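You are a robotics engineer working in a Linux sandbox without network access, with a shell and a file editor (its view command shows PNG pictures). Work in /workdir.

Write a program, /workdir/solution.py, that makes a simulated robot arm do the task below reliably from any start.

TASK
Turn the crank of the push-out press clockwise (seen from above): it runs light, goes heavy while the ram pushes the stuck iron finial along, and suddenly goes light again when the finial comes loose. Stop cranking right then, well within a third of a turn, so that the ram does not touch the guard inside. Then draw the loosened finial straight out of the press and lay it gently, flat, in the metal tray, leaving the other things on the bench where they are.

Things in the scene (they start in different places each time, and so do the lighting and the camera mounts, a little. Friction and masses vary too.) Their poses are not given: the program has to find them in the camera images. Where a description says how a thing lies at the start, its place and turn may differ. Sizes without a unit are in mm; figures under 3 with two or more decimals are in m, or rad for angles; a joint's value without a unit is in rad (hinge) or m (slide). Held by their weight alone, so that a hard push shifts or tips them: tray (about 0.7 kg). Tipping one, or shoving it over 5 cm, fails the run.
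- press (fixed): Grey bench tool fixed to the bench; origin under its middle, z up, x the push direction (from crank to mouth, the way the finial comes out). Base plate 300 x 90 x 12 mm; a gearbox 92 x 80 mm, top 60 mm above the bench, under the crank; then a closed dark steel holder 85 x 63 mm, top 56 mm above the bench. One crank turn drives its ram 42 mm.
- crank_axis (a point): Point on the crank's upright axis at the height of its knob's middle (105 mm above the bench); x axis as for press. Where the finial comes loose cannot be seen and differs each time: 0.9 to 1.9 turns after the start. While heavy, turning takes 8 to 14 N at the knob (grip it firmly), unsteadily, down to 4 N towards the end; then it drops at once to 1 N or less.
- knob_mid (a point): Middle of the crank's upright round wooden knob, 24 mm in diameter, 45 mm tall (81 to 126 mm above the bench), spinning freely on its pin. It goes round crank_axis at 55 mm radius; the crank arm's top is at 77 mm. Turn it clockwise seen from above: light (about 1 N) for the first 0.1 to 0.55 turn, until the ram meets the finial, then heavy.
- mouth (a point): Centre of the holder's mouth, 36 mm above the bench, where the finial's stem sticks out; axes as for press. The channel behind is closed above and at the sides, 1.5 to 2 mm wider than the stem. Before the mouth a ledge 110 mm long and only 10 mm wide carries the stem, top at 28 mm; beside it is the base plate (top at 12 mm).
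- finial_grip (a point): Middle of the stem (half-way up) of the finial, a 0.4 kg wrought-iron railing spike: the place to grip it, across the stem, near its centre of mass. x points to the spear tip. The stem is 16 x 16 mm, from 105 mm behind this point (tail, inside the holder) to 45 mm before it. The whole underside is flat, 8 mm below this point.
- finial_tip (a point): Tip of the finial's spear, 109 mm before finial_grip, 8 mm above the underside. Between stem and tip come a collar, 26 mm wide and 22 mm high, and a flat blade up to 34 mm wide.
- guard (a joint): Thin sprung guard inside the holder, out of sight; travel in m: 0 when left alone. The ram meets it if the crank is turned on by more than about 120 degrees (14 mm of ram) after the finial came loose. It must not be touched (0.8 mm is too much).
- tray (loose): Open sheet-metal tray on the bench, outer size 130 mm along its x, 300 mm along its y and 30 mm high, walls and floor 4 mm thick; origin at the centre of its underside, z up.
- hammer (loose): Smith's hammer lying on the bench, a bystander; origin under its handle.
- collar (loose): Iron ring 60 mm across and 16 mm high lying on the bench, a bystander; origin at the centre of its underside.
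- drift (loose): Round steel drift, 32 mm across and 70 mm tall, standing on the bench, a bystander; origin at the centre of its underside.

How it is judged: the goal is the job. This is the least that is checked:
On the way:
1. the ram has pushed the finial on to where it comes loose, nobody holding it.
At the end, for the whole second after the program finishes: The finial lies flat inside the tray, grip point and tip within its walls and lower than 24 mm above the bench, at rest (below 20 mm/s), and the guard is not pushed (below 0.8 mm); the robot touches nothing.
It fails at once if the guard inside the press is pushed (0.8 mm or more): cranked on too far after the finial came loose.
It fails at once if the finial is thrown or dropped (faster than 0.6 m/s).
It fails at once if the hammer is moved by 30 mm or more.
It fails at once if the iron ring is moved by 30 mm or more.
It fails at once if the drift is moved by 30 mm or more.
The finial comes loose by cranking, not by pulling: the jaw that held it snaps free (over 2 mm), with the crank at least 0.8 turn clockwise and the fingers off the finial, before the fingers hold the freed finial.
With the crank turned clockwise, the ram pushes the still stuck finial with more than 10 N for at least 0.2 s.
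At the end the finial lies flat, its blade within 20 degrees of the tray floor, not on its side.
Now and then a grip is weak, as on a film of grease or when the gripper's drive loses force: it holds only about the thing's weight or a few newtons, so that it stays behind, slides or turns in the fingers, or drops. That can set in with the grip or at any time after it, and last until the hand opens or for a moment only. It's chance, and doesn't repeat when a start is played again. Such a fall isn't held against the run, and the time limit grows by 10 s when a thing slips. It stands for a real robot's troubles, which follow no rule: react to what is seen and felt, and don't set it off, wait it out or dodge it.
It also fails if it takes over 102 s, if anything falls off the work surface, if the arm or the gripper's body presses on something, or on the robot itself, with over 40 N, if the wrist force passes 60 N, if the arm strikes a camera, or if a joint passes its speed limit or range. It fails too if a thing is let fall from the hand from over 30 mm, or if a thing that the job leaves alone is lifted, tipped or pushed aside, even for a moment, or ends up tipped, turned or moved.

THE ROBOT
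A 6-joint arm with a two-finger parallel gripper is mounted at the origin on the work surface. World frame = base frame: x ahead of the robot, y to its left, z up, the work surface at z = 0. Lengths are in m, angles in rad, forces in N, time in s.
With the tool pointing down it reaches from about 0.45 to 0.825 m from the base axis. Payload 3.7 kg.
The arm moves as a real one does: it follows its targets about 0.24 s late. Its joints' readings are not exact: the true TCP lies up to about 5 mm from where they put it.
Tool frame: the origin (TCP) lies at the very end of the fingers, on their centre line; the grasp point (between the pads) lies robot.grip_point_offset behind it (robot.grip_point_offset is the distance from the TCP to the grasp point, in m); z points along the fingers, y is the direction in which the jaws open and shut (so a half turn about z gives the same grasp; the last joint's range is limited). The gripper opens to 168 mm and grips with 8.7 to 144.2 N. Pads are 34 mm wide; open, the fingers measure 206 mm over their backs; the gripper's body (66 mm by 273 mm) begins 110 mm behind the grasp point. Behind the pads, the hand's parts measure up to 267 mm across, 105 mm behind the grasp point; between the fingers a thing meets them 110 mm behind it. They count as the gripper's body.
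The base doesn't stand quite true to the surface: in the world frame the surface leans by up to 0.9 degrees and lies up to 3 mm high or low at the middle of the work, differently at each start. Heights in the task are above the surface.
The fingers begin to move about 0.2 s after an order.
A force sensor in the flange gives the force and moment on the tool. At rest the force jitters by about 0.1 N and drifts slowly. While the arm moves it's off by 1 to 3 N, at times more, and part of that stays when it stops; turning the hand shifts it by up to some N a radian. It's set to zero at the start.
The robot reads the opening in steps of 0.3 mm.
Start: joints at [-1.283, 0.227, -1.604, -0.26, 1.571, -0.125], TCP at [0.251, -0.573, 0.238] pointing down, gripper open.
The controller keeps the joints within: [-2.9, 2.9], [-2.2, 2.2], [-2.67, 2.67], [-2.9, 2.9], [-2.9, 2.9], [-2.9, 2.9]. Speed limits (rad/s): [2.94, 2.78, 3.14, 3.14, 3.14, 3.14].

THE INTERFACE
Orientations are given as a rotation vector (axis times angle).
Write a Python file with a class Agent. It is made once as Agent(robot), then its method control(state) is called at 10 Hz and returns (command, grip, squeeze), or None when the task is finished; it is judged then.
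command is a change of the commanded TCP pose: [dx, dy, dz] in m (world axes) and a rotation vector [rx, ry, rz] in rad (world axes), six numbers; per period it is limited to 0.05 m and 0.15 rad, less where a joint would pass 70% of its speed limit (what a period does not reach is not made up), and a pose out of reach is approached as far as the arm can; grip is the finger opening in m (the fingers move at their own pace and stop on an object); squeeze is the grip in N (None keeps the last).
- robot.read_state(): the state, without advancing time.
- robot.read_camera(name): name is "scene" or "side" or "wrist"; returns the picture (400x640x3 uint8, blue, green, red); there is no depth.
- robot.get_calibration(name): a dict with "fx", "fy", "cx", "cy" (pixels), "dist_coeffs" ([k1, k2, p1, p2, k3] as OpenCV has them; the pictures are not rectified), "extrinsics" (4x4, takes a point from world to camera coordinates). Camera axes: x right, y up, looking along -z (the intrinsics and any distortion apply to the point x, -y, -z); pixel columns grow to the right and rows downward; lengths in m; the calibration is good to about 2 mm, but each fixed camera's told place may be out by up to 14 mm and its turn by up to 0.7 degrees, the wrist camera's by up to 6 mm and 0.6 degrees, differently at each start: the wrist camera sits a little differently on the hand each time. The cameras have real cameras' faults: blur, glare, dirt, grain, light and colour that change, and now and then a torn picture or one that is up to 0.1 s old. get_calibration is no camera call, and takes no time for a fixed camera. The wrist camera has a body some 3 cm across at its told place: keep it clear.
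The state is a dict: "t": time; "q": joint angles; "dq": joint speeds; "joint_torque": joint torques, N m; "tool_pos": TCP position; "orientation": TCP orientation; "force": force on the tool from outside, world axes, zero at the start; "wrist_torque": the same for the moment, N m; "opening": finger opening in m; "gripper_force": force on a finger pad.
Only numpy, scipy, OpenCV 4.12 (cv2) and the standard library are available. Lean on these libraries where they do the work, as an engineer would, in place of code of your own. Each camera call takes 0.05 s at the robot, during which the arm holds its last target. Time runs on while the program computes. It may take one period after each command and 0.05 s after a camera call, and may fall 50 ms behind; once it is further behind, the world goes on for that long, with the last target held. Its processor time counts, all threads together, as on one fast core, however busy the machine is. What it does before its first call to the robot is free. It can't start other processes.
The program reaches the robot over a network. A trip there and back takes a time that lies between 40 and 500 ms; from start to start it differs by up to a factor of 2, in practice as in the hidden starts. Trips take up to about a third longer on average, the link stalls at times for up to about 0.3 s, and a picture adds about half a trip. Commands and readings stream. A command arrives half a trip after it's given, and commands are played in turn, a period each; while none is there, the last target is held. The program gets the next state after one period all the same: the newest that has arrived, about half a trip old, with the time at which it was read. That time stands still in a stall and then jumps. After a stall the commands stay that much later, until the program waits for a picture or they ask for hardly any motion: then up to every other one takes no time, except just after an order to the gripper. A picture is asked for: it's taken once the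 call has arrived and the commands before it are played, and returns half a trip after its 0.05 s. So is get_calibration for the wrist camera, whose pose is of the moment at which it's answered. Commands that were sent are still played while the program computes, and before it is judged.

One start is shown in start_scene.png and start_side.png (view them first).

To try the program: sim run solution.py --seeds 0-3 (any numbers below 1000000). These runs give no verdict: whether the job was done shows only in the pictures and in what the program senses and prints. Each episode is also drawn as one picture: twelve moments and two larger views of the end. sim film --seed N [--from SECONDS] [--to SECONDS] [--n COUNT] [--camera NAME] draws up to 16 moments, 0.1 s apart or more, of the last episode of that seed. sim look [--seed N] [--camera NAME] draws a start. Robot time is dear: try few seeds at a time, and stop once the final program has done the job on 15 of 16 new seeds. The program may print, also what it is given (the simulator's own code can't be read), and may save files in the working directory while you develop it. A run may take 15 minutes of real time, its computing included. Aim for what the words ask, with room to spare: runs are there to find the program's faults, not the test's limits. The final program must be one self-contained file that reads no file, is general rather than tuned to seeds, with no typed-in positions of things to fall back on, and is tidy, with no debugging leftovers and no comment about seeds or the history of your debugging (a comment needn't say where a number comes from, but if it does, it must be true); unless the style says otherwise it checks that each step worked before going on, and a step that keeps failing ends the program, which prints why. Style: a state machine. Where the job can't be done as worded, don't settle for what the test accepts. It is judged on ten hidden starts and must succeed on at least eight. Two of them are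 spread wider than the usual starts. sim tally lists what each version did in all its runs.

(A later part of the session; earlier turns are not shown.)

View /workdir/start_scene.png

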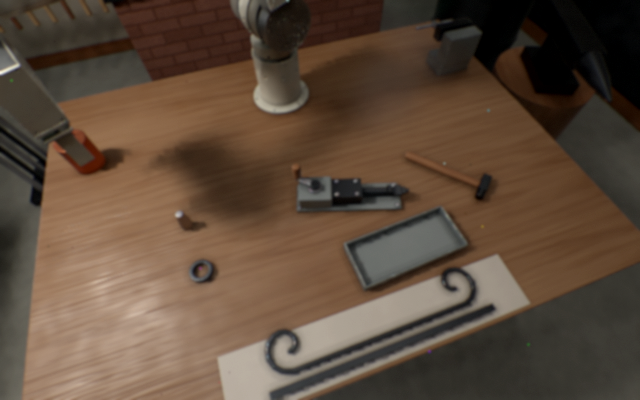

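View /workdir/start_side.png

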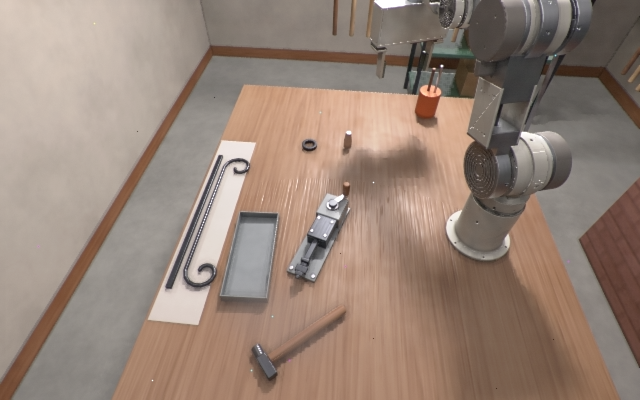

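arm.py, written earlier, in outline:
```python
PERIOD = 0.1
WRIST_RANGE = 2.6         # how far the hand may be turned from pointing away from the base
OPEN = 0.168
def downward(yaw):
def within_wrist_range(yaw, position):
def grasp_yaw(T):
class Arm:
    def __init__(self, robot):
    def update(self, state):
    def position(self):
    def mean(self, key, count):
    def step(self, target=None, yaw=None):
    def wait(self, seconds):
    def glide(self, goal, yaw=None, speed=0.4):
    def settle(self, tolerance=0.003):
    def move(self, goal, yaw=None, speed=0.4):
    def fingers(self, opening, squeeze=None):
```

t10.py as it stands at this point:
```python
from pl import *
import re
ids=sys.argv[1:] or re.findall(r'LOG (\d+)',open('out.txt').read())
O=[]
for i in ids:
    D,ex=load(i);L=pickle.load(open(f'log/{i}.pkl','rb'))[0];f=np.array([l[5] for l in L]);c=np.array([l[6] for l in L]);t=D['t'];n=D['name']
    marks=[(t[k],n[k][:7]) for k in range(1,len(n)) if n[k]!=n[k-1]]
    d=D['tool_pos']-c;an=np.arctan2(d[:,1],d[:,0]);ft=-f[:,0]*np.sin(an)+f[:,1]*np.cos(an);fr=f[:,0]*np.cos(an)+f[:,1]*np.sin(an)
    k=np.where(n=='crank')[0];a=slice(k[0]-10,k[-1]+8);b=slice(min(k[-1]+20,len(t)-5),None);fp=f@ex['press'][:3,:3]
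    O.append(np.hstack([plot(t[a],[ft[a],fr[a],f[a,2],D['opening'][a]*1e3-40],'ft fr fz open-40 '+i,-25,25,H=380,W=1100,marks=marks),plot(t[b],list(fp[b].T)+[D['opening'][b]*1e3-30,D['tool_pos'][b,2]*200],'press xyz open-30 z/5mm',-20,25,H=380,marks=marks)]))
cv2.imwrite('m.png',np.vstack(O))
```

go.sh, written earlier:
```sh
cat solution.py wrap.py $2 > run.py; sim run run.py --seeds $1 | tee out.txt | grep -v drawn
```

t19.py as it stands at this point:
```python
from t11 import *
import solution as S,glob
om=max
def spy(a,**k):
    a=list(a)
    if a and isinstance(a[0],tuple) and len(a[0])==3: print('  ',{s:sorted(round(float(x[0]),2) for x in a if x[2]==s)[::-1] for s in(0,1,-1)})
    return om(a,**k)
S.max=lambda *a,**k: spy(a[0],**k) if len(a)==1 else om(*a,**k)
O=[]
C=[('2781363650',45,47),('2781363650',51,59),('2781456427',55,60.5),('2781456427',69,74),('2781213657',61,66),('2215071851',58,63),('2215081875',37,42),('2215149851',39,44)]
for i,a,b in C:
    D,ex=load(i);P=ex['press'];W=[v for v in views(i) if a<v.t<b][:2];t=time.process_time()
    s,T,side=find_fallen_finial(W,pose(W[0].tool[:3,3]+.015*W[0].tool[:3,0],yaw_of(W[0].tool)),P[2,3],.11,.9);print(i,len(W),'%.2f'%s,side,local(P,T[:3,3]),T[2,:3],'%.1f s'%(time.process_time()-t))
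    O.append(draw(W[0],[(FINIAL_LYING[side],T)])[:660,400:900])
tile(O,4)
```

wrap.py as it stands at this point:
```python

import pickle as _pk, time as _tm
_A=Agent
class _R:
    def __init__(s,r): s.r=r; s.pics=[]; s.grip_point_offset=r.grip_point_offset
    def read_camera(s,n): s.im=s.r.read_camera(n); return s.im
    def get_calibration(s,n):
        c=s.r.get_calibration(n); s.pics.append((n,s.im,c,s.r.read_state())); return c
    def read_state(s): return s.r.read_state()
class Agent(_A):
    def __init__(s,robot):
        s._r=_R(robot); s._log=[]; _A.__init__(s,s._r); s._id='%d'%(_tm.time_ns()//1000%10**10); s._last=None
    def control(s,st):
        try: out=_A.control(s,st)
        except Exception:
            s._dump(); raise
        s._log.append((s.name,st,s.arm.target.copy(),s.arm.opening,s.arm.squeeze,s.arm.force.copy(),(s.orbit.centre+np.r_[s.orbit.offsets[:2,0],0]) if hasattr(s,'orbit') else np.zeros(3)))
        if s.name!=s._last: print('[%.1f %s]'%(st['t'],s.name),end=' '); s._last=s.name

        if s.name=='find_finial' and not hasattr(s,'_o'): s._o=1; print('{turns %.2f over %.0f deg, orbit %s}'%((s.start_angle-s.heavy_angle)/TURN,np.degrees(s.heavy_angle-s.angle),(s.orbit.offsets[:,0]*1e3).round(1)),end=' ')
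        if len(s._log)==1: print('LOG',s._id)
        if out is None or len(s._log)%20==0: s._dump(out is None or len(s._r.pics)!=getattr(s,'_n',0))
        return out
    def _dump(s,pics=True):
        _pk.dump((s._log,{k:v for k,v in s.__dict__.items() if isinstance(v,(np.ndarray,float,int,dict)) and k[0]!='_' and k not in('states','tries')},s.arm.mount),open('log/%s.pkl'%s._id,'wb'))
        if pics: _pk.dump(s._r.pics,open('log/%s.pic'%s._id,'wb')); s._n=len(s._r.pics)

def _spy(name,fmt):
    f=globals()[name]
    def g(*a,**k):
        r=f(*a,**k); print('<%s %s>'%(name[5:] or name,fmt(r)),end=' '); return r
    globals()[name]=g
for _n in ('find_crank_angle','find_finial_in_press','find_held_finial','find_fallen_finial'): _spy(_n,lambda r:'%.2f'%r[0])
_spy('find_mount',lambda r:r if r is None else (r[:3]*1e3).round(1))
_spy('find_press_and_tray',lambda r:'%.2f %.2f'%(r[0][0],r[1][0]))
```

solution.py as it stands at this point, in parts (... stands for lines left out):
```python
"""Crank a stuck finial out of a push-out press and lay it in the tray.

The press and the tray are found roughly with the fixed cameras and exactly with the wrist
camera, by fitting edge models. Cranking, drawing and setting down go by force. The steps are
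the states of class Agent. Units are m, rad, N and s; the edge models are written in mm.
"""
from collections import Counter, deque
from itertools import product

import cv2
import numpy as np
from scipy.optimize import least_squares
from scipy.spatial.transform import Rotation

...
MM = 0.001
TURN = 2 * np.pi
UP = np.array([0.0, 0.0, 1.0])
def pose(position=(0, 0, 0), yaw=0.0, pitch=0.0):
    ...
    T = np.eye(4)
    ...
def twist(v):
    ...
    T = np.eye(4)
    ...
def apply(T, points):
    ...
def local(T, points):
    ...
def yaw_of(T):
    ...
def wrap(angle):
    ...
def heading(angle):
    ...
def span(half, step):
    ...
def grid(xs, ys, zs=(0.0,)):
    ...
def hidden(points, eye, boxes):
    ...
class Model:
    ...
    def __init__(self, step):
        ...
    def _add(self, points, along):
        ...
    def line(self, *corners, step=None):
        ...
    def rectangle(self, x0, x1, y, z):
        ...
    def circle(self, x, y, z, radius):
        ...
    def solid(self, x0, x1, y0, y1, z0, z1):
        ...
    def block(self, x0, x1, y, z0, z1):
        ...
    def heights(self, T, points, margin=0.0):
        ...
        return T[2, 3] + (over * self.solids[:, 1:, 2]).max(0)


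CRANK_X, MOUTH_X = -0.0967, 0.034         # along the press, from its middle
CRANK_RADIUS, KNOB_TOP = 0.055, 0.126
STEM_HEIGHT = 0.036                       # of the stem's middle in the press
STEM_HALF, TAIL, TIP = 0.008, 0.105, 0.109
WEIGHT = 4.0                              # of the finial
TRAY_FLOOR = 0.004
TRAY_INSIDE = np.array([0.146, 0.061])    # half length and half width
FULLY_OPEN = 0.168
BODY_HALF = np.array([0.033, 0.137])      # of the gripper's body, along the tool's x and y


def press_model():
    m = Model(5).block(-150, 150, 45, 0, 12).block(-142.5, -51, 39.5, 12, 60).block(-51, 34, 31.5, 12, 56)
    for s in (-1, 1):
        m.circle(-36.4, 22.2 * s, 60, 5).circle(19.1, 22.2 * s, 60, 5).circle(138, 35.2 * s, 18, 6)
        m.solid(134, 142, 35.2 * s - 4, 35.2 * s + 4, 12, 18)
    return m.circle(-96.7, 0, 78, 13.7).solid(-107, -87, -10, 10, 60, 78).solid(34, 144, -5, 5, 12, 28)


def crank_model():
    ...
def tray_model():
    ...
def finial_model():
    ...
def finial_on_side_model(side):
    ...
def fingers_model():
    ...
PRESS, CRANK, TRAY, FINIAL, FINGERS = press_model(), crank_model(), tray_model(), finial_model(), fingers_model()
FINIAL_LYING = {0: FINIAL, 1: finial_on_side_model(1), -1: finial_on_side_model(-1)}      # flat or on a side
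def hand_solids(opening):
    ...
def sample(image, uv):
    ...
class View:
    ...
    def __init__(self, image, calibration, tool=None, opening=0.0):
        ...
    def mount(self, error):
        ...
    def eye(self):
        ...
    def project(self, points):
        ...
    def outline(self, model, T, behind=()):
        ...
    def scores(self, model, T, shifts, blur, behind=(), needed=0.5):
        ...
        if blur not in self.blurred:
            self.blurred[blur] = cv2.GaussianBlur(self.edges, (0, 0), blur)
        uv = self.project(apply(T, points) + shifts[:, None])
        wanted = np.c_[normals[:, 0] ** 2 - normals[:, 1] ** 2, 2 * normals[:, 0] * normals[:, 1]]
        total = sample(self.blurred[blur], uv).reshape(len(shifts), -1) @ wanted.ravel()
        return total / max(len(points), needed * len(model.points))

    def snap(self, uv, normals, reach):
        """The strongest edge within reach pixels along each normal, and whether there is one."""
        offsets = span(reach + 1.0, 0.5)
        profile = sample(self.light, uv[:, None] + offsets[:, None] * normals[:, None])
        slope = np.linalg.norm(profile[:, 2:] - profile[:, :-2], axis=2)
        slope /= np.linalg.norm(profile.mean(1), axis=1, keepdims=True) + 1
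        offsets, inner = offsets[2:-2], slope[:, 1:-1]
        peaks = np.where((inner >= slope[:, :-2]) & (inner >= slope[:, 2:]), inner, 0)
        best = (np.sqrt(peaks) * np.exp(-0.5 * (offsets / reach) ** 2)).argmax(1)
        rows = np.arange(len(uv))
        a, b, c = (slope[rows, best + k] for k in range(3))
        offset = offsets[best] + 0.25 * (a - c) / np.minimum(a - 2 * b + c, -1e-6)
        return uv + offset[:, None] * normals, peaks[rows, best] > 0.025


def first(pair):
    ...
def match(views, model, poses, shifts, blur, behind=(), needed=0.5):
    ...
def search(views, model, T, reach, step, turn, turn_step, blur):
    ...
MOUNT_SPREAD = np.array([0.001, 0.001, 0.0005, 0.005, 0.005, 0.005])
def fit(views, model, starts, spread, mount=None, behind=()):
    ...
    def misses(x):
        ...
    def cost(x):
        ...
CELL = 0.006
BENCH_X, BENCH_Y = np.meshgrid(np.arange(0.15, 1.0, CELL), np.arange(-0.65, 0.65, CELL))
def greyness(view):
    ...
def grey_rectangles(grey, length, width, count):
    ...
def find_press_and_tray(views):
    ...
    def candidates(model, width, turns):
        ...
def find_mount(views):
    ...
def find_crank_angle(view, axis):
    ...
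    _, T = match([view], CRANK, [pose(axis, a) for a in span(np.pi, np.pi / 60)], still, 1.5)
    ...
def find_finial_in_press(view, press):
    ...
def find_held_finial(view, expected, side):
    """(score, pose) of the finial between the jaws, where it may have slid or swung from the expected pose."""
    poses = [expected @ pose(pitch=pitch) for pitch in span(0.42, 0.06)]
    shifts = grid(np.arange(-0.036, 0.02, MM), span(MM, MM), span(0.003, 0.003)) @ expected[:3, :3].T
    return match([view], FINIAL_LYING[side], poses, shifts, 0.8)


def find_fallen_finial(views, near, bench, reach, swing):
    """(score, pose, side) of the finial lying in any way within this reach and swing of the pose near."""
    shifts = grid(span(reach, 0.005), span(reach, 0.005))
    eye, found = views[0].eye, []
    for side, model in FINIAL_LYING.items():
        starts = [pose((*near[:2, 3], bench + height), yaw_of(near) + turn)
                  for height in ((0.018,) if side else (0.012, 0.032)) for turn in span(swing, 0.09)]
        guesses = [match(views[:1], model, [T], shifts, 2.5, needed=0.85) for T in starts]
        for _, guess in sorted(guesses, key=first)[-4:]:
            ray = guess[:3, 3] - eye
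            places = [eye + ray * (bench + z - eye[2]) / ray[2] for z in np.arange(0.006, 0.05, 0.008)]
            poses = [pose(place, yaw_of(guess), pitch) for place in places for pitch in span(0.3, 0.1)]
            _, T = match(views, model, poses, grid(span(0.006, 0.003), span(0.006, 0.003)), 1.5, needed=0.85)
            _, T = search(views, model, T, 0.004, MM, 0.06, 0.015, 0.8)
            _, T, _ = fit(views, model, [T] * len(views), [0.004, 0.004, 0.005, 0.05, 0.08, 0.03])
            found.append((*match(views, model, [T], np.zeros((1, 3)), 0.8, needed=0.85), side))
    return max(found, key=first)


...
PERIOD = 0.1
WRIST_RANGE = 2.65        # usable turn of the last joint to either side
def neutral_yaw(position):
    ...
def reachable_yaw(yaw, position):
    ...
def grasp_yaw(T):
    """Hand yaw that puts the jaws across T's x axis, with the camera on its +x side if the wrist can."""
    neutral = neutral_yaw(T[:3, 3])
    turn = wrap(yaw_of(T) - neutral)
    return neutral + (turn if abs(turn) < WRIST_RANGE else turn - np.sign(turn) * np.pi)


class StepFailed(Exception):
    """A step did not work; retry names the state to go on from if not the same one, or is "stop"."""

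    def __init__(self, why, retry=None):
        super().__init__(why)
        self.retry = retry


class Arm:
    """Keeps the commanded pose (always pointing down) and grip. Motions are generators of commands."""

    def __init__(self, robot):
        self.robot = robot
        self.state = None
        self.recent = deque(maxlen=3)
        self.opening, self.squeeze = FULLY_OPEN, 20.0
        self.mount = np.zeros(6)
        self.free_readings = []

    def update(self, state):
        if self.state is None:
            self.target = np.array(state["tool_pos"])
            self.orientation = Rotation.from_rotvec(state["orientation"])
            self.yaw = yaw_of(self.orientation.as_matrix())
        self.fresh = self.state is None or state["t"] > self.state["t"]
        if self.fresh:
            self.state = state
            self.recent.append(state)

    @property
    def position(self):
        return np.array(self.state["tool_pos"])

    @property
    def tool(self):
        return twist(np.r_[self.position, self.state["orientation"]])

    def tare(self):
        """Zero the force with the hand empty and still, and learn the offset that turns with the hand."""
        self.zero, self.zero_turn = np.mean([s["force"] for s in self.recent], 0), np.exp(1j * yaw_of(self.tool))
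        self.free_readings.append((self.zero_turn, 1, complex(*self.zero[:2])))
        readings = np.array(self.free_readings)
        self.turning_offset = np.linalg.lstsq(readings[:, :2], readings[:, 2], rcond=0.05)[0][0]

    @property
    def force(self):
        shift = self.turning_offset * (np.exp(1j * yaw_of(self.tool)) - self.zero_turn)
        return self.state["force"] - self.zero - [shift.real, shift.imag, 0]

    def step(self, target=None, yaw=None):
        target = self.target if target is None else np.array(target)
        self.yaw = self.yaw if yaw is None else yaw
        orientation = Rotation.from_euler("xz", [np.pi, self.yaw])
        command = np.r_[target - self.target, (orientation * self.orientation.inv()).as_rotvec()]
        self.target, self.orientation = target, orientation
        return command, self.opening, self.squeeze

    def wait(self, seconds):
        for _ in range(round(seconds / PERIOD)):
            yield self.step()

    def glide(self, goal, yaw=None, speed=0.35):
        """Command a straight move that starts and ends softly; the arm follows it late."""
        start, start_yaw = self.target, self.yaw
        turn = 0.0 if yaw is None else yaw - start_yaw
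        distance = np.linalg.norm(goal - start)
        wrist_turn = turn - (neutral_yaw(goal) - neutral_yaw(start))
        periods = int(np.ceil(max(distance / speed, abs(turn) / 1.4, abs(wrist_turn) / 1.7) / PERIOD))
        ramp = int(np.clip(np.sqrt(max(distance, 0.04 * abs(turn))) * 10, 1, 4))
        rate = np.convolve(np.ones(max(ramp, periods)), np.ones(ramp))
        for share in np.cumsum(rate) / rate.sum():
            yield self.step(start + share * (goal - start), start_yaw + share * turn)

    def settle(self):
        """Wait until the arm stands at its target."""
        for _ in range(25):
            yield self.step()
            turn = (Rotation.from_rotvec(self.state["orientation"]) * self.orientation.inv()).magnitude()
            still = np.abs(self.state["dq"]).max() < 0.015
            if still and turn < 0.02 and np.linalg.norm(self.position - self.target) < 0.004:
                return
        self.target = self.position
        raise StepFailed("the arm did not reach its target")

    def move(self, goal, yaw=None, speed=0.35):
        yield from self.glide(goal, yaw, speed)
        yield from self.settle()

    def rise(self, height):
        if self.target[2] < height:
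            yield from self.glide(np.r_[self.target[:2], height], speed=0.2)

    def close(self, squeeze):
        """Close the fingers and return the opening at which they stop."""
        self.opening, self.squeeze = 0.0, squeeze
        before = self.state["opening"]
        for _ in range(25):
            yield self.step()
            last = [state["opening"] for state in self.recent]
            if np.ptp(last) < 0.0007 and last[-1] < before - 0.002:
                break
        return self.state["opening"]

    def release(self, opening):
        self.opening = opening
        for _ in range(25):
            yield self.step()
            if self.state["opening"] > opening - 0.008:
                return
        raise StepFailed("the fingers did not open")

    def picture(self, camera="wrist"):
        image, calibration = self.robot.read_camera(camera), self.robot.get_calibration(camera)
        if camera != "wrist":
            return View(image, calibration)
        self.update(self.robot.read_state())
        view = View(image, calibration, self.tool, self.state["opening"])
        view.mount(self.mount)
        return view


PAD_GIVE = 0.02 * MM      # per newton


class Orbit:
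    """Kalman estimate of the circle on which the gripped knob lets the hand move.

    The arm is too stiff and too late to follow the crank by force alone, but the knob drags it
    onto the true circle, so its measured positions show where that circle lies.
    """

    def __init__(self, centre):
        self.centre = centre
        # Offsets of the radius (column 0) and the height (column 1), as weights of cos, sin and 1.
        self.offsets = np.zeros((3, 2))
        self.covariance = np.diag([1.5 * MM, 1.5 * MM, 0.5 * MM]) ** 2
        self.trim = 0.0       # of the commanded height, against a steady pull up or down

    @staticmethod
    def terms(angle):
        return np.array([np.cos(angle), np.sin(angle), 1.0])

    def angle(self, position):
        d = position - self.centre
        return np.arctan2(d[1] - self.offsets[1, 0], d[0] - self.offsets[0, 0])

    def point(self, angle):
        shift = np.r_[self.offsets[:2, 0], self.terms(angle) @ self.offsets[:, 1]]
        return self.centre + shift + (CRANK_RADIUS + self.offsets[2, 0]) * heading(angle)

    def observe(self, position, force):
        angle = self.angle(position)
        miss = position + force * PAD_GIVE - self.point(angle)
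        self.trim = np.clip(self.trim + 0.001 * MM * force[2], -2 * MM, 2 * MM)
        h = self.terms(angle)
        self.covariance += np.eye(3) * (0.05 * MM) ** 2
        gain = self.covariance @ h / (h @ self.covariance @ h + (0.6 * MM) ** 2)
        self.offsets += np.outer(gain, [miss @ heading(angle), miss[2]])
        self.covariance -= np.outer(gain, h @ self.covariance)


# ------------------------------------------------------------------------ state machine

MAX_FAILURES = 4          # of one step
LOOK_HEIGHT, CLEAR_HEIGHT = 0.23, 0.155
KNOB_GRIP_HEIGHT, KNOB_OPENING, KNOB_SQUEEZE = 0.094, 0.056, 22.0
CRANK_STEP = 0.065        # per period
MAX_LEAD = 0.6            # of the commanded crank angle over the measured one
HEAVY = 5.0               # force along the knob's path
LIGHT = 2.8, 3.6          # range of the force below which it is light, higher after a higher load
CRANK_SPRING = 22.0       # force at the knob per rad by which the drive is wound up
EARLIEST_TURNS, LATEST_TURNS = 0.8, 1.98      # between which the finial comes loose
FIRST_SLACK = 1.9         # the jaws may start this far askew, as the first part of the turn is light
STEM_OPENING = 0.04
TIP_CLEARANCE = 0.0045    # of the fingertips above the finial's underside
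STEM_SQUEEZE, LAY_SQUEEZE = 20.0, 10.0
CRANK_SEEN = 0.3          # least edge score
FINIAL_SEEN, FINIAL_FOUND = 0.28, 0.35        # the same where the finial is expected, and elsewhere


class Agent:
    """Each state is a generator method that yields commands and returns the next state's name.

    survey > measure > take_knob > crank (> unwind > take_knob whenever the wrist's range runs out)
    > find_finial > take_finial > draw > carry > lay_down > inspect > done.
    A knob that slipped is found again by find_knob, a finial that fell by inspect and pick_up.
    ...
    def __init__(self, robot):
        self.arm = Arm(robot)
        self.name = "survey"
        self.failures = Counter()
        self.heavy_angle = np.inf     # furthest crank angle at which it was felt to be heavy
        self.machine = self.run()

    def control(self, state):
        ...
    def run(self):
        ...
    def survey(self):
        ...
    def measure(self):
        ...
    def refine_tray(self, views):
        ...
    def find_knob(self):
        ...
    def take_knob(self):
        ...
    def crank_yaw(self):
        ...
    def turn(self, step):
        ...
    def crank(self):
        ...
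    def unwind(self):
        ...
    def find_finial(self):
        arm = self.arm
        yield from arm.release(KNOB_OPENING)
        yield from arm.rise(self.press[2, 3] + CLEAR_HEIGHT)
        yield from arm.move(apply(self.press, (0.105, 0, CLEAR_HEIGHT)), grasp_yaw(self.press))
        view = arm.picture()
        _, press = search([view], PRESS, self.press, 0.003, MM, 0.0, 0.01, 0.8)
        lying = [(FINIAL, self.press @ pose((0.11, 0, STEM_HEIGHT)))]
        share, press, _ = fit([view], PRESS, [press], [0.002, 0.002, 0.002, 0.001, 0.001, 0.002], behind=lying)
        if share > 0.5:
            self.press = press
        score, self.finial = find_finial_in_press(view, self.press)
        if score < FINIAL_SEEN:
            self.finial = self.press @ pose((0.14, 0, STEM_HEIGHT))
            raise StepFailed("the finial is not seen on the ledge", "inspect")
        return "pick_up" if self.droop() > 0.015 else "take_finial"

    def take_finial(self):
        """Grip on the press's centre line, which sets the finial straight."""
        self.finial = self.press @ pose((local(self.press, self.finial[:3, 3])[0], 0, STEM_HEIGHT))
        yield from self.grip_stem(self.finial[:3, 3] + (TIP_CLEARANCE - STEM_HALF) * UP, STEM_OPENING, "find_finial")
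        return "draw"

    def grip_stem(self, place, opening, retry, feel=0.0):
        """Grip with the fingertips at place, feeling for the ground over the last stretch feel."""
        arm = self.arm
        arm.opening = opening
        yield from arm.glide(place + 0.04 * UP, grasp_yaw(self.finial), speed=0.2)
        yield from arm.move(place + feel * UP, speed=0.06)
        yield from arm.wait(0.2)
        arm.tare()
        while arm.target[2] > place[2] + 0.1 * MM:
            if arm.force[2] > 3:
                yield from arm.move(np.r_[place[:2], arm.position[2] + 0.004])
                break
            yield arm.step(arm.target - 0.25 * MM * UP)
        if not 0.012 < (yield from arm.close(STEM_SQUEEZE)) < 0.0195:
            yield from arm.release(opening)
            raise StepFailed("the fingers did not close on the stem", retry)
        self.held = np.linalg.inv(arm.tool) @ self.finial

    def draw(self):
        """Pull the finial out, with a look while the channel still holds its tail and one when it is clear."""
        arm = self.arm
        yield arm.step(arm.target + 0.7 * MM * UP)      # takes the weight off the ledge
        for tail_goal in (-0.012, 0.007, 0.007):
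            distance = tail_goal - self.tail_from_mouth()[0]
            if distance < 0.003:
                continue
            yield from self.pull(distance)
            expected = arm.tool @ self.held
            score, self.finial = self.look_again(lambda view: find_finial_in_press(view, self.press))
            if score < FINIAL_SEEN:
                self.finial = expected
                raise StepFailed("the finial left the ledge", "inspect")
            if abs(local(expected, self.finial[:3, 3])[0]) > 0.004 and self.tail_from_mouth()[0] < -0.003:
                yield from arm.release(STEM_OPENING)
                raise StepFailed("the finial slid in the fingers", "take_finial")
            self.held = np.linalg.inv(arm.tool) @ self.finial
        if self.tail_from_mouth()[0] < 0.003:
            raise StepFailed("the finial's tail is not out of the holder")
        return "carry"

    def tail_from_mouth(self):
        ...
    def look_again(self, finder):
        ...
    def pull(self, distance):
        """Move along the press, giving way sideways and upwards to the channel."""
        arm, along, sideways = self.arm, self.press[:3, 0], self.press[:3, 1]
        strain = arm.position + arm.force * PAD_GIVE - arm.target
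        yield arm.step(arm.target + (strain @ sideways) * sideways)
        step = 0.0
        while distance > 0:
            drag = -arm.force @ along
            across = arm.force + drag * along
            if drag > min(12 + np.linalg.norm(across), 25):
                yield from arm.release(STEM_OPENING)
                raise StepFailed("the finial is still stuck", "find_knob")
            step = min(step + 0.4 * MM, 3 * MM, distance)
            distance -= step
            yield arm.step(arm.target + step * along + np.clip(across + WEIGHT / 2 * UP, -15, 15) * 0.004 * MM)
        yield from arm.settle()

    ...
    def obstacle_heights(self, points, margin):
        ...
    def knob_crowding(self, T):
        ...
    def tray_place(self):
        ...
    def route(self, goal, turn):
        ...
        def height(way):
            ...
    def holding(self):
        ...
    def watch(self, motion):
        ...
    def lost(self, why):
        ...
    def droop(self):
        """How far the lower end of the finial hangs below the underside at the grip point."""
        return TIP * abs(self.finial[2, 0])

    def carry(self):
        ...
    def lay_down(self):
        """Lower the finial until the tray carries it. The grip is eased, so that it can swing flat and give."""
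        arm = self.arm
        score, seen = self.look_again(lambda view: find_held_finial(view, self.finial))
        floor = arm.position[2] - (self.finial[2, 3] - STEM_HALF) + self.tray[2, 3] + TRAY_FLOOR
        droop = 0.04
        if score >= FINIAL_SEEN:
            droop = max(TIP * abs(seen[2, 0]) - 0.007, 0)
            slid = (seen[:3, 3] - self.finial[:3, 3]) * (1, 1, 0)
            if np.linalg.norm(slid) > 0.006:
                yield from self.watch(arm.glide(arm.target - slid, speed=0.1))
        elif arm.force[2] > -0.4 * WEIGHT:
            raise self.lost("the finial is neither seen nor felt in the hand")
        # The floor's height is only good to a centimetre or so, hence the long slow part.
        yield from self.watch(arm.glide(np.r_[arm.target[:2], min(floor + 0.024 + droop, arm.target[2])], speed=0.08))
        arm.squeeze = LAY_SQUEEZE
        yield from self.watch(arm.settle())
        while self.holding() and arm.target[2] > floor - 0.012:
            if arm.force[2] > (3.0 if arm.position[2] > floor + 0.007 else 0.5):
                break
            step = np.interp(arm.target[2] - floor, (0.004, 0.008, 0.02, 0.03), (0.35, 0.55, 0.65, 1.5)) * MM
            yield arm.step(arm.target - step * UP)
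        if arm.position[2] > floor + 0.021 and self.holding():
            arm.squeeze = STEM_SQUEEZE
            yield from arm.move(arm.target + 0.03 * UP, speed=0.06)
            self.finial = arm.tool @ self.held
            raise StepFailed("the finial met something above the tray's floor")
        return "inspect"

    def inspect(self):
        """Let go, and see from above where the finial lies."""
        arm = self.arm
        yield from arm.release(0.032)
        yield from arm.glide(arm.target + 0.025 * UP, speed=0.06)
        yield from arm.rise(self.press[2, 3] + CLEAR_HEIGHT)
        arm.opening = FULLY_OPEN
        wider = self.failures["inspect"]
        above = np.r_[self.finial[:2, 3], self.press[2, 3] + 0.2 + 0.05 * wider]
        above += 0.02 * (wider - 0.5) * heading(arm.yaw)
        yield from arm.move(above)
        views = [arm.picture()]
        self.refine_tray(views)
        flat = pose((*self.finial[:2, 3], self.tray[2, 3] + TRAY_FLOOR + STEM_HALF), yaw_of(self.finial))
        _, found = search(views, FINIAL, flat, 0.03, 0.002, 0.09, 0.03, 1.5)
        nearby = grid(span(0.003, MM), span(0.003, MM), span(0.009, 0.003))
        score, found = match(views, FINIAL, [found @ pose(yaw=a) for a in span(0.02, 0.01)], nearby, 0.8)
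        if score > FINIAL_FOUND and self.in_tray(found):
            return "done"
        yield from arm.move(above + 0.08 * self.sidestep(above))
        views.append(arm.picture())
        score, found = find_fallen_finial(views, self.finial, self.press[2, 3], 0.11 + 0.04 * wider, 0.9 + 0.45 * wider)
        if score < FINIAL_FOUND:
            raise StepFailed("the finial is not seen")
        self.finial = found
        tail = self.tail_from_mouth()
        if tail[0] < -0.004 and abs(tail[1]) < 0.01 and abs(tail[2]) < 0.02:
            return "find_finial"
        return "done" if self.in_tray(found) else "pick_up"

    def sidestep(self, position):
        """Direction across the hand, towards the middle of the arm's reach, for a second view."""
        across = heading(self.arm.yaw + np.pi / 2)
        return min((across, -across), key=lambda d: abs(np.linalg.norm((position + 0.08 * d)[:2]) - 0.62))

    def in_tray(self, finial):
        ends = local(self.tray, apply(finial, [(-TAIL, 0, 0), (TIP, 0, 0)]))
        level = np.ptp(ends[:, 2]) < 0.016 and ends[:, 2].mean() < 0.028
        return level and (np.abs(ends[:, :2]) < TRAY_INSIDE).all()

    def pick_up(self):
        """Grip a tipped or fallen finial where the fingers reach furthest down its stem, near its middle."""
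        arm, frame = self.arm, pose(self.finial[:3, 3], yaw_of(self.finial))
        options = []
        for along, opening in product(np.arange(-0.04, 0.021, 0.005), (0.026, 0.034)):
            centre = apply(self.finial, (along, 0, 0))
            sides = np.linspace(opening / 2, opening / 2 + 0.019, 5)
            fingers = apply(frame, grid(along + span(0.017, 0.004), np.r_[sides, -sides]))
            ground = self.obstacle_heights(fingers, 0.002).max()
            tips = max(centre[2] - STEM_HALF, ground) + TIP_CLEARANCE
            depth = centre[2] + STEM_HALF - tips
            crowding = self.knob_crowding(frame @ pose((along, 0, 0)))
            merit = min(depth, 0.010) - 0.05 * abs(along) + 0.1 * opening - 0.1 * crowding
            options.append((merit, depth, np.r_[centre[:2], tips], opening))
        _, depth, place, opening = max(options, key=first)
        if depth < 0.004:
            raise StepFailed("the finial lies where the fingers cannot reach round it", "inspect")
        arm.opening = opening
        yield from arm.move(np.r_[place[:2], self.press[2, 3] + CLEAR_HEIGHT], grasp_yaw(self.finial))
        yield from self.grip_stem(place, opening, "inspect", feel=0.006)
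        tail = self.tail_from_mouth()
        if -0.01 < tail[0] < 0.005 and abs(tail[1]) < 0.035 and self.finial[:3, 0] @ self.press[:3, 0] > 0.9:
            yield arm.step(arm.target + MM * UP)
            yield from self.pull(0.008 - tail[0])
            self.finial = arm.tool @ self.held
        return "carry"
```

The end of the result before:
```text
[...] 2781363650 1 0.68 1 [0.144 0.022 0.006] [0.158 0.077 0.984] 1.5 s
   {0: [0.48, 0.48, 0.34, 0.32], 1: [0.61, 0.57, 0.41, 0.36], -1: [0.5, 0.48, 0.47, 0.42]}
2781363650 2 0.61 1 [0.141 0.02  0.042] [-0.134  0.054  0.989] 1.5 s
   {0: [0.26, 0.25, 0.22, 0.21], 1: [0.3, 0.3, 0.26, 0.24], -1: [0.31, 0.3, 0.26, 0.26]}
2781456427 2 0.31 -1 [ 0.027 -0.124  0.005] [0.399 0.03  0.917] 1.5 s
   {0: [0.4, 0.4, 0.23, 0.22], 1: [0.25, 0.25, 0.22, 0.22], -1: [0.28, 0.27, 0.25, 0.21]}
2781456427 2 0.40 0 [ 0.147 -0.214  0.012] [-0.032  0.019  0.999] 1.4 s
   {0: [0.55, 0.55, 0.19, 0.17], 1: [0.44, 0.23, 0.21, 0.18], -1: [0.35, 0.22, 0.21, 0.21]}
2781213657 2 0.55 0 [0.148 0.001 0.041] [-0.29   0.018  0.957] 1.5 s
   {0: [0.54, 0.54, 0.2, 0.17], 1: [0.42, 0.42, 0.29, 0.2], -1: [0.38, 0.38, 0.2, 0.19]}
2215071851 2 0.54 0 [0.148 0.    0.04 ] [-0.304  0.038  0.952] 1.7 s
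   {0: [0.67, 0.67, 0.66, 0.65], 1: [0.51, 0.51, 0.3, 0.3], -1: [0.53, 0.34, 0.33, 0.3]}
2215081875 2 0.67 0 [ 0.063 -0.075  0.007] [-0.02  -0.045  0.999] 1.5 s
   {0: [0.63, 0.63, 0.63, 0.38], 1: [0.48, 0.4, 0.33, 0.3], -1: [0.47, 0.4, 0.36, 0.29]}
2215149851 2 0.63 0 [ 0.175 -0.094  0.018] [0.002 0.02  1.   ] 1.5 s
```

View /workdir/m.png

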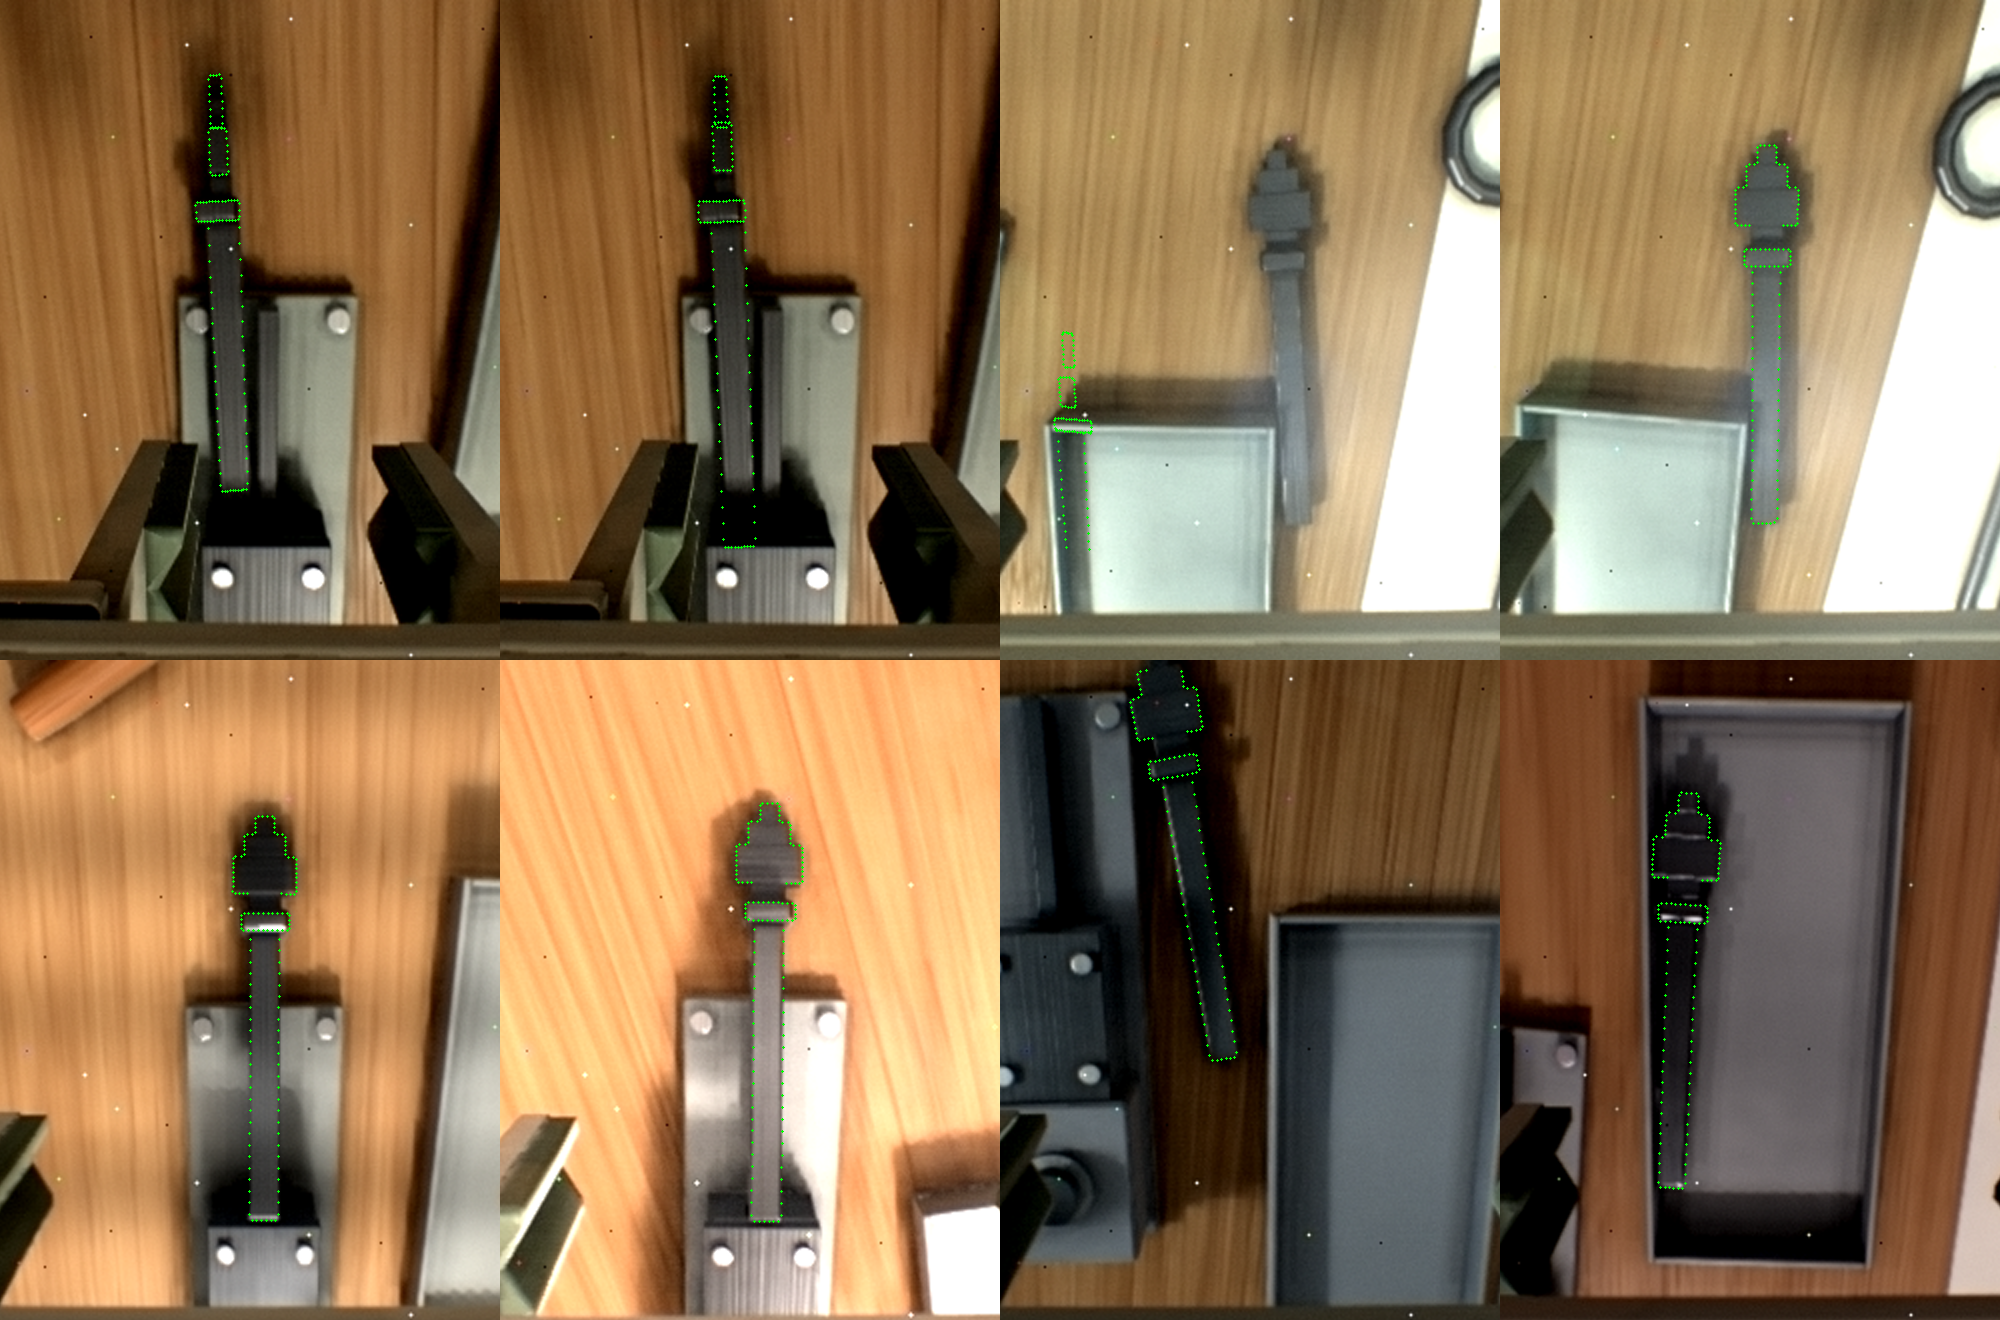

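```bash
cd /workdir; python3 - <<'E'
exec(open('ed.py').read())
rep("from itertools import product","from copy import copy\nfrom itertools import product")
rep("""    def snap(self""",'''    def without(self, things):
        """A copy of the view in which the edges of these (model, pose) are blanked."""
        view = copy(self)
        view.edges, view.blurred = self.edges.copy(), {}
        for model, T in things:
            points, normals = self.outline(model, T)
            for uv, half in zip(self.project(apply(T, points)), normals[:, ::-1] * (1, -1) * model.step / 2):
                cv2.line(view.edges, np.int32(np.round(uv - half)), np.int32(np.round(uv + half)), 0, 5)
        return view

    def snap(self''')
rep('''def find_fallen_finial(views, near, bench, reach, swing):
    """(score, pose, side) of the finial lying in any way within this reach and swing of the pose near."""
''','''def find_fallen_finial(views, near, press, tray, reach, swing):
    """(score, pose, side) of the finial lying in any way within this reach and swing of the pose near."""
    bare, bench = views[0].without([(PRESS, press), (TRAY, tray)]), press[2, 3]
''')
rep("match(views[:1], model, [T], shifts, 2.5, needed=0.85)","match([bare], model, [T], shifts, 2.5, needed=0.85)")
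rep("sorted(guesses, key=first)[-4:]","sorted(guesses, key=first)[-3 if side else -6:]")
between("    def inspect(self)","    def sidestep",'''    def inspect(self):
        """Let go, and see from above where and how the finial lies."""
        arm, wider = self.arm, self.failures["inspect"]
        yield from self.withdraw(self.press[2, 3] + CLEAR_HEIGHT)
        arm.opening = FULLY_OPEN
        above = np.r_[self.finial[:2, 3], self.press[2, 3] + 0.2 + 0.05 * wider]
        above += 0.02 * (wider - 0.5) * heading(arm.yaw)
        yield from arm.move(above)
        views = [arm.picture()]
        self.refine_tray(views)
        if self.seen_flat_in_tray(views):
            return "done"
        yield from arm.move(above + 0.08 * self.sidestep(above))
        views.append(arm.picture())
        reach, swing = 0.11 + 0.03 * wider, 0.9 + 0.3 * wider
        score, found, side = find_fallen_finial(views, self.finial, self.press, self.tray, reach, swing)
        if score < FINIAL_FOUND:
            raise StepFailed("the finial is not seen")
        self.finial, self.side = found, side
        tail = self.tail_from_mouth()
        if not side and tail[0] < -0.004 and abs(tail[1]) < 0.006 and abs(tail[2]) < 0.02:
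            return "find_finial"
        if not self.in_tray(found):
            return "pick_up"
        return "topple" if side else "done"

    def withdraw(self, height):
        arm = self.arm
        if arm.state["opening"] < 0.03:
            yield from arm.release(0.032)
            yield from arm.glide(arm.target + 0.025 * UP, speed=0.06)
        yield from arm.rise(height)

    def seen_flat_in_tray(self, views):
        """Whether the finial lies flat in the tray close to where it was let go."""
        near = pose((*self.finial[:2, 3], self.tray[2, 3] + TRAY_FLOOR + STEM_HALF), yaw_of(self.finial))
        nearby = grid(span(0.003, MM), span(0.003, MM), span(0.009, 0.003))
        found = []
        for side, model in FINIAL_LYING.items():
            _, T = search(views, model, near, 0.027, 0.003, 0.09, 0.03, 1.5)
            found.append((*match(views, model, [T @ pose(yaw=a) for a in span(0.02, 0.01)], nearby, 0.8), side))
        score, T, side = max(found, key=first)
        return score > FINIAL_FOUND and not side and self.in_tray(T)

''')
rep("""            raise StepFailed("the finial met something above the tray's floor")
        return "inspect"
""","""            raise StepFailed("the finial met something above the tray's floor")
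        if self.side and self.holding():
            self.finial = pose((arm.tool @ self.held)[:3, 3], yaw_of(self.finial))
            return "topple"
        return "inspect"
""")
rep("find_held_finial(view, self.finial)","find_held_finial(view, self.finial, self.side)")
rep("            droop = max(TIP * abs(seen[2, 0]) - 0.007, 0)\n","            droop = max(TIP * abs(seen[2, 0]) - 0.007, 0) + BLADE_OVERHANG * abs(self.side)\n")
rep("return TIP * abs(self.finial[2, 0])","return TIP * abs(self.finial[2, 0]) + BLADE_OVERHANG * abs(self.side)")
rep("WEIGHT = 4.0 ","BLADE_X, BLADE_OVERHANG = 0.08, 0.009     # the widest part's place, and how far it juts beyond the stem\nWEIGHT = 4.0 ")
rep("""        self.machine = self.run()
""","""        self.side = 0                 # how the finial lies: a key of FINIAL_LYING
        self.machine = self.run()
""")
rep("""        if score < FINIAL_SEEN:
            self.finial = self.press @ pose((0.14""","""        self.side = 0
        if score < FINIAL_FOUND + 0.05:
            self.finial = self.press @ pose((0.14""")
rep("""STEM_OPENING, "find_finial")""","""STEM_OPENING)""")
rep("def grip_stem(self, place, opening, retry, feel=0.0)","def grip_stem(self, place, opening, feel=0.0)")
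rep('''on the stem", retry)''','''on the stem", "inspect")''')
rep('self.grip_stem(place, opening, "inspect", feel=0.006)','self.grip_stem(place, opening, feel=0.006)')
rep("np.arange(-0.04, 0.021, 0.005)","np.arange(-0.04, 0.025, 0.004)")
rep("if -0.01 < tail[0] < 0.005 and abs(tail[1]) < 0.035 and","if -0.02 < tail[0] < 0.005 and abs(tail[1]) < 0.04 and")
rep("by inspect and pick_up.","by inspect and pick_up;\n    topple lays it flat if it has ended up on its side.")
s+='''
    def topple(self):
        """Nudge the blade's upper edge with the closed fingers, so that the finial rolls onto its underside."""
        arm = self.arm
        self.failures["topple"] += 1
        if self.failures["topple"] >= MAX_FAILURES:
            raise StepFailed("the finial stays on its side", "stop")
        yield from self.withdraw(self.tray[2, 3] + 0.06)
        arm.opening = 0.0
        top = self.finial[:3, 1] * self.side
        start = apply(self.finial, (BLADE_X, 0, 0)) + 0.029 * top + 0.011 * UP
        start[2] = max(start[2], self.obstacle_heights(start + np.outer(span(0.02, 0.004), top), 0.002).max() + 0.004)
        yield from arm.move(np.r_[start[:2], arm.target[2]], grasp_yaw(self.finial))
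        yield from arm.glide(start, speed=0.08)
        yield from arm.glide(start - 0.022 * top, speed=0.03)
        yield from arm.settle()
        yield from arm.rise(self.tray[2, 3] + 0.06)
        return "inspect"
'''
save()
E
sed -i 's/,P\[2,3\],.11,.9)/,P,ex["tray"],.11,.9)/' t19.py; OMP_NUM_THREADS=1 python3 t19.py
sed -i "s/'find_fallen_finial'): _spy(_n,lambda r:'%.2f'%r\[0\])/'find_fallen_finial'): _spy(_n,lambda r:'%.2f'%r[0]+(' side %d'%r[2] if len(r)>2 else ''))/" wrap.py; sed -n '/def find_finial(self/,/def take_finial/p' solution.py
```

```text
   {0: [0.5, 0.49, 0.46, 0.46, 0.36, 0.27], 1: [0.68, 0.6, 0.4], -1: [0.52, 0.49, 0.31]}
2781363650 1 0.68 1 [0.144 0.022 0.006] [0.158 0.077 0.984] 1.5 s
   {0: [0.48, 0.48, 0.48, 0.47, 0.34, 0.26], 1: [0.61, 0.57, 0.36], -1: [0.51, 0.5, 0.48]}
2781363650 2 0.61 1 [0.141 0.02  0.042] [-0.134  0.054  0.989] 1.3 s
   {0: [0.39, 0.39, 0.26, 0.26, 0.25, 0.25], 1: [0.29, 0.29, 0.28], -1: [0.31, 0.3, 0.29]}
2781456427 2 0.39 0 [ 0.148 -0.213  0.014] [-0.025  0.027  0.999] 1.4 s
   {0: [0.4, 0.4, 0.4, 0.4, 0.22, 0.21], 1: [0.21, 0.21, 0.17], -1: [0.29, 0.2, 0.17]}
2781456427 2 0.40 0 [ 0.147 -0.214  0.012] [-0.032  0.036  0.999] 1.6 s
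   {0: [0.55, 0.55, 0.55, 0.52, 0.36, 0.36], 1: [0.44, 0.29, 0.2], -1: [0.37, 0.3, 0.28]}
2781213657 2 0.55 0 [0.148 0.001 0.041] [-0.29   0.018  0.957] 1.5 s
   {0: [0.54, 0.54, 0.53, 0.5, 0.31, 0.3], 1: [0.42, 0.42, 0.29], -1: [0.38, 0.38, 0.26]}
2215071851 2 0.54 0 [0.148 0.    0.04 ] [-0.304  0.038  0.952] 1.5 s
   {0: [0.67, 0.67, 0.66, 0.65, 0.54, 0.35], 1: [0.51, 0.51, 0.41], -1: [0.53, 0.5, 0.49]}
2215081875 2 0.67 0 [ 0.063 -0.075  0.007] [-0.02  -0.045  0.999] 1.5 s
   {0: [0.63, 0.63, 0.63, 0.5, 0.37, 0.36], 1: [0.48, 0.4, 0.33], -1: [0.47, 0.4, 0.36]}
2215149851 2 0.63 0 [ 0.175 -0.094  0.018] [0.002 0.02  1.   ] 1.5 s
    def find_finial(self):
        arm = self.arm
        yield from arm.release(KNOB_OPENING)
        yield from arm.rise(self.press[2, 3] + CLEAR_HEIGHT)
        yield from arm.move(apply(self.press, (0.105, 0, CLEAR_HEIGHT)), grasp_yaw(self.press))
        view = arm.picture()
        _, press = search([view], PRESS, self.press, 0.003, MM, 0.0, 0.01, 0.8)
        lying = [(FINIAL, self.press @ pose((0.11, 0, STEM_HEIGHT)))]
        share, press, _ = fit([view], PRESS, [press], [0.002, 0.002, 0.002, 0.001, 0.001, 0.002], behind=lying)
        if share > 0.5:
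            self.press = press
        score, self.finial = find_finial_in_press(view, self.press)
        self.side = 0
        if score < FINIAL_FOUND + 0.05:
            self.finial = self.press @ pose((0.14, 0, STEM_HEIGHT))
            raise StepFailed("the finial is not seen on the ledge", "inspect")
        return "pick_up" if self.droop() > 0.015 else "take_finial"

    def take_finial(self):
```

```bash
cd /workdir; python3 - <<'E'
exec(open('ed.py').read())
rep("solid(34, 144, -5, 5, 12, 28)","solid(34, 146, -5, 5, 12, 28)")
rep("""abs(tail[2]) < 0.02:
            return "find_finial\"""","""abs(tail[2]) < 0.02:
            return "take_finial\"""")
between("        options = []\n","        arm.opening = opening\n        yield from arm.move(np.r_[place[:2], self.press",'''        options = []
        for along, opening in product(np.arange(-0.04, 0.027, 0.002), (0.026, 0.034)):
            centre = apply(self.finial, (along, 0, 0))
            sides = np.linspace(opening / 2, opening / 2 + 0.019, 5)
            fingers = apply(frame, grid(along + np.linspace(-0.017, 0.017, 9), np.r_[sides, -sides]))
            tips = max(centre[2] - STEM_HALF, self.obstacle_heights(fingers, 0.002).max()) + TIP_CLEARANCE
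            depth = centre[2] + STEM_HALF - tips
            crowding = self.knob_crowding(frame @ pose((along, 0, 0)))
            merit = min(depth, 0.010) - 0.05 * abs(along) + 0.1 * opening - 0.1 * crowding
            feel = np.clip(self.obstacle_heights(fingers, 0.005).max() + 0.003 - tips, 0.006, 0.016)
            options.append((merit, depth, np.r_[centre[:2], tips], opening, feel))
        _, depth, place, opening, feel = max(options, key=first)
        if depth < 0.004:
            raise StepFailed("the finial lies where the fingers cannot reach round it", "inspect")
''')
rep("self.grip_stem(place, opening, feel=0.006)","self.grip_stem(place, opening, feel)")
rep("< 0.0195:","< 0.023:")
rep("arm.target - 0.25 * MM * UP)","arm.target - 0.3 * MM * UP)")
rep("""        self.failures["topple"] += 1
        if self.failures["topple"] >= MAX_FAILURES:
""","""        self.nudges += 1
        if self.nudges > MAX_FAILURES:
""")
rep("""        self.machine = self.run()
""","""        self.nudges = 0
        self.machine = self.run()
""")
rep("if score < FINIAL_FOUND + 0.05:","if score < FINIAL_ON_LEDGE:")
rep("CRANK_SEEN = 0.3          # least edge score\nFINIAL_SEEN, FINIAL_FOUND = 0.28, 0.35        # the same where the finial is expected, and elsewhere","""# Least edge scores. The finial's is highest on the ledge, which resembles its stem.
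CRANK_SEEN = 0.3
FINIAL_HELD, FINIAL_FOUND, FINIAL_ON_LEDGE = 0.28, 0.35, 0.4""")
s=s.replace("FINIAL_SEEN","FINIAL_HELD")
save()
E
cat > inj.py <<'E'

_B=Agent
class Agent(_B):
    def draw(s):
        if hasattr(s,'_r0'): return (yield from _B.draw(s))
        s._r0=1; a=s.arm; print('!!ROLL',end=' ')
        yield a.step(a.target+.0007*UP)
        yield from s.pull(0.003-s.tail_from_mouth()[0])
        yield from a.move(a.target+.0062*s.press[:3,1]-.0004*UP,speed=.02)
        yield from a.release(.07)
        yield from a.wait(.5)
        return 'find_finial'
E
sh go.sh 1,3,101 inj.py | grep -v printed; grep drawn out.txt; python3 t10.py
```

```text
seed 1: ran (88.67 s, 5.1 s of it while the program computed)
  peaks (forces smoothed over 0.04 s; joint_speed as a share of its limit): {'wrist_N': 25.97, 'joint_speed': 0.5}
    <press_and_tray 0.78 1.06> [0.0 survey] LOG 3195121369
    [0.8 measure] <mount [-2.9 -4.8  0.7]> <crank_angle 0.68> [7.5 take_knob] [11.2 crank] [21.7 find_finial] {turns 1.00 over 25 deg, orbit [1.7 0.1 0.7]} <finial_in_press 0.57> [27.0 take_finial] !!ROLL [30.4 draw] [34.6 find_finial] <finial_in_press 0.30> find_finial failed: the finial is not seen on the ledge
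    [36.4 inspect] <fallen_finial 0.52 side 1> [39.4 pick_up] [51.6 carry] carry failed: the finial slipped out of the fingers
    [52.2 inspect] <fallen_finial 0.55 side 1> [56.7 pick_up] [69.0 carry] <held_finial 0.58> [74.7 lay_down] [80.1 topple] [84.1 inspect] The finial lies in the tray.
    [86.9 done] 
seed 3: ran (90.24 s, 9.45 s of it while the program computed)
  peaks (forces smoothed over 0.04 s; joint_speed as a share of its limit): {'wrist_N': 24.4, 'joint_speed': 0.46}
    <press_and_tray 0.69 1.06> [0.0 survey] LOG 3195070806
    [0.8 measure] <mount [-0.2 -0.5 -0.3]> <crank_angle 0.67> [7.0 take_knob] [11.1 crank] [21.9 find_finial] {turns 1.02 over 25 deg, orbit [-0.6  0.6  0.3]} <finial_in_press 0.62> [27.7 take_finial] !!ROLL [31.2 draw] [35.6 find_finial] <finial_in_press 0.22> find_finial failed: the finial is not seen on the ledge
    [37.5 inspect] <fallen_finial 0.46 side 1> [40.8 pick_up] pick_up failed: the fingers did not close on the stem
    [50.0 inspect] <fallen_finial 0.47 side 1> [53.5 pick_up] pick_up failed: the fingers did not close on the stem
    [62.6 inspect] <fallen_finial 0.49 side 1> [66.2 pick_up] pick_up failed: the fingers did not close on the stem
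    [75.5 inspect] <fallen_finial 0.48 side 1> [79.3 pick_up] pick_up failed: the fingers did not close on the stem
    Stopping: the job is not done, because the fingers did not close on the stem.
seed 101: ran (96.75 s, 9.72 s of it while the program computed)
  peaks (forces smoothed over 0.04 s; joint_speed as a share of its limit): {'wrist_N': 28.78, 'joint_speed': 0.44}
    <press_and_tray 0.65 1.01> [0.0 survey] LOG 3195172333
    [0.8 measure] <mount [-2.9  0.2 -0.1]> <crank_angle 0.62> [7.5 take_knob] [11.7 crank] [22.1 unwind] [23.4 take_knob] [27.6 crank] [29.4 find_finial] {turns 1.07 over 29 deg, orbit [-1.4  1.4 -1.6]} <finial_in_press 0.56> [33.4 take_finial] !!ROLL [36.9 draw] [41.0 find_finial] <finial_in_press 0.24> find_finial failed: the finial is not seen on the ledge
    [42.9 inspect] <fallen_finial 0.45 side 1> [46.2 pick_up] pick_up failed: the fingers did not close on the stem
    [55.7 inspect] <fallen_finial 0.46 side 1> [59.4 pick_up] pick_up failed: the fingers did not close on the stem
    [68.7 inspect] <fallen_finial 0.46 side 1> [72.4 pick_up] pick_up failed: the fingers did not close on the stem
    [81.9 inspect] <fallen_finial 0.46 side 1> [85.7 pick_up] pick_up failed: the fingers did not close on the stem
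    Stopping: the job is not done, because the fingers did not close on the stem.
3 run
seed 1 drawn, picture: /workdir/pics/film_61_1.png
seed 3 drawn, picture: /workdir/pics/film_61_3.png
seed 101 drawn, picture: /workdir/pics/film_61_101.png
```

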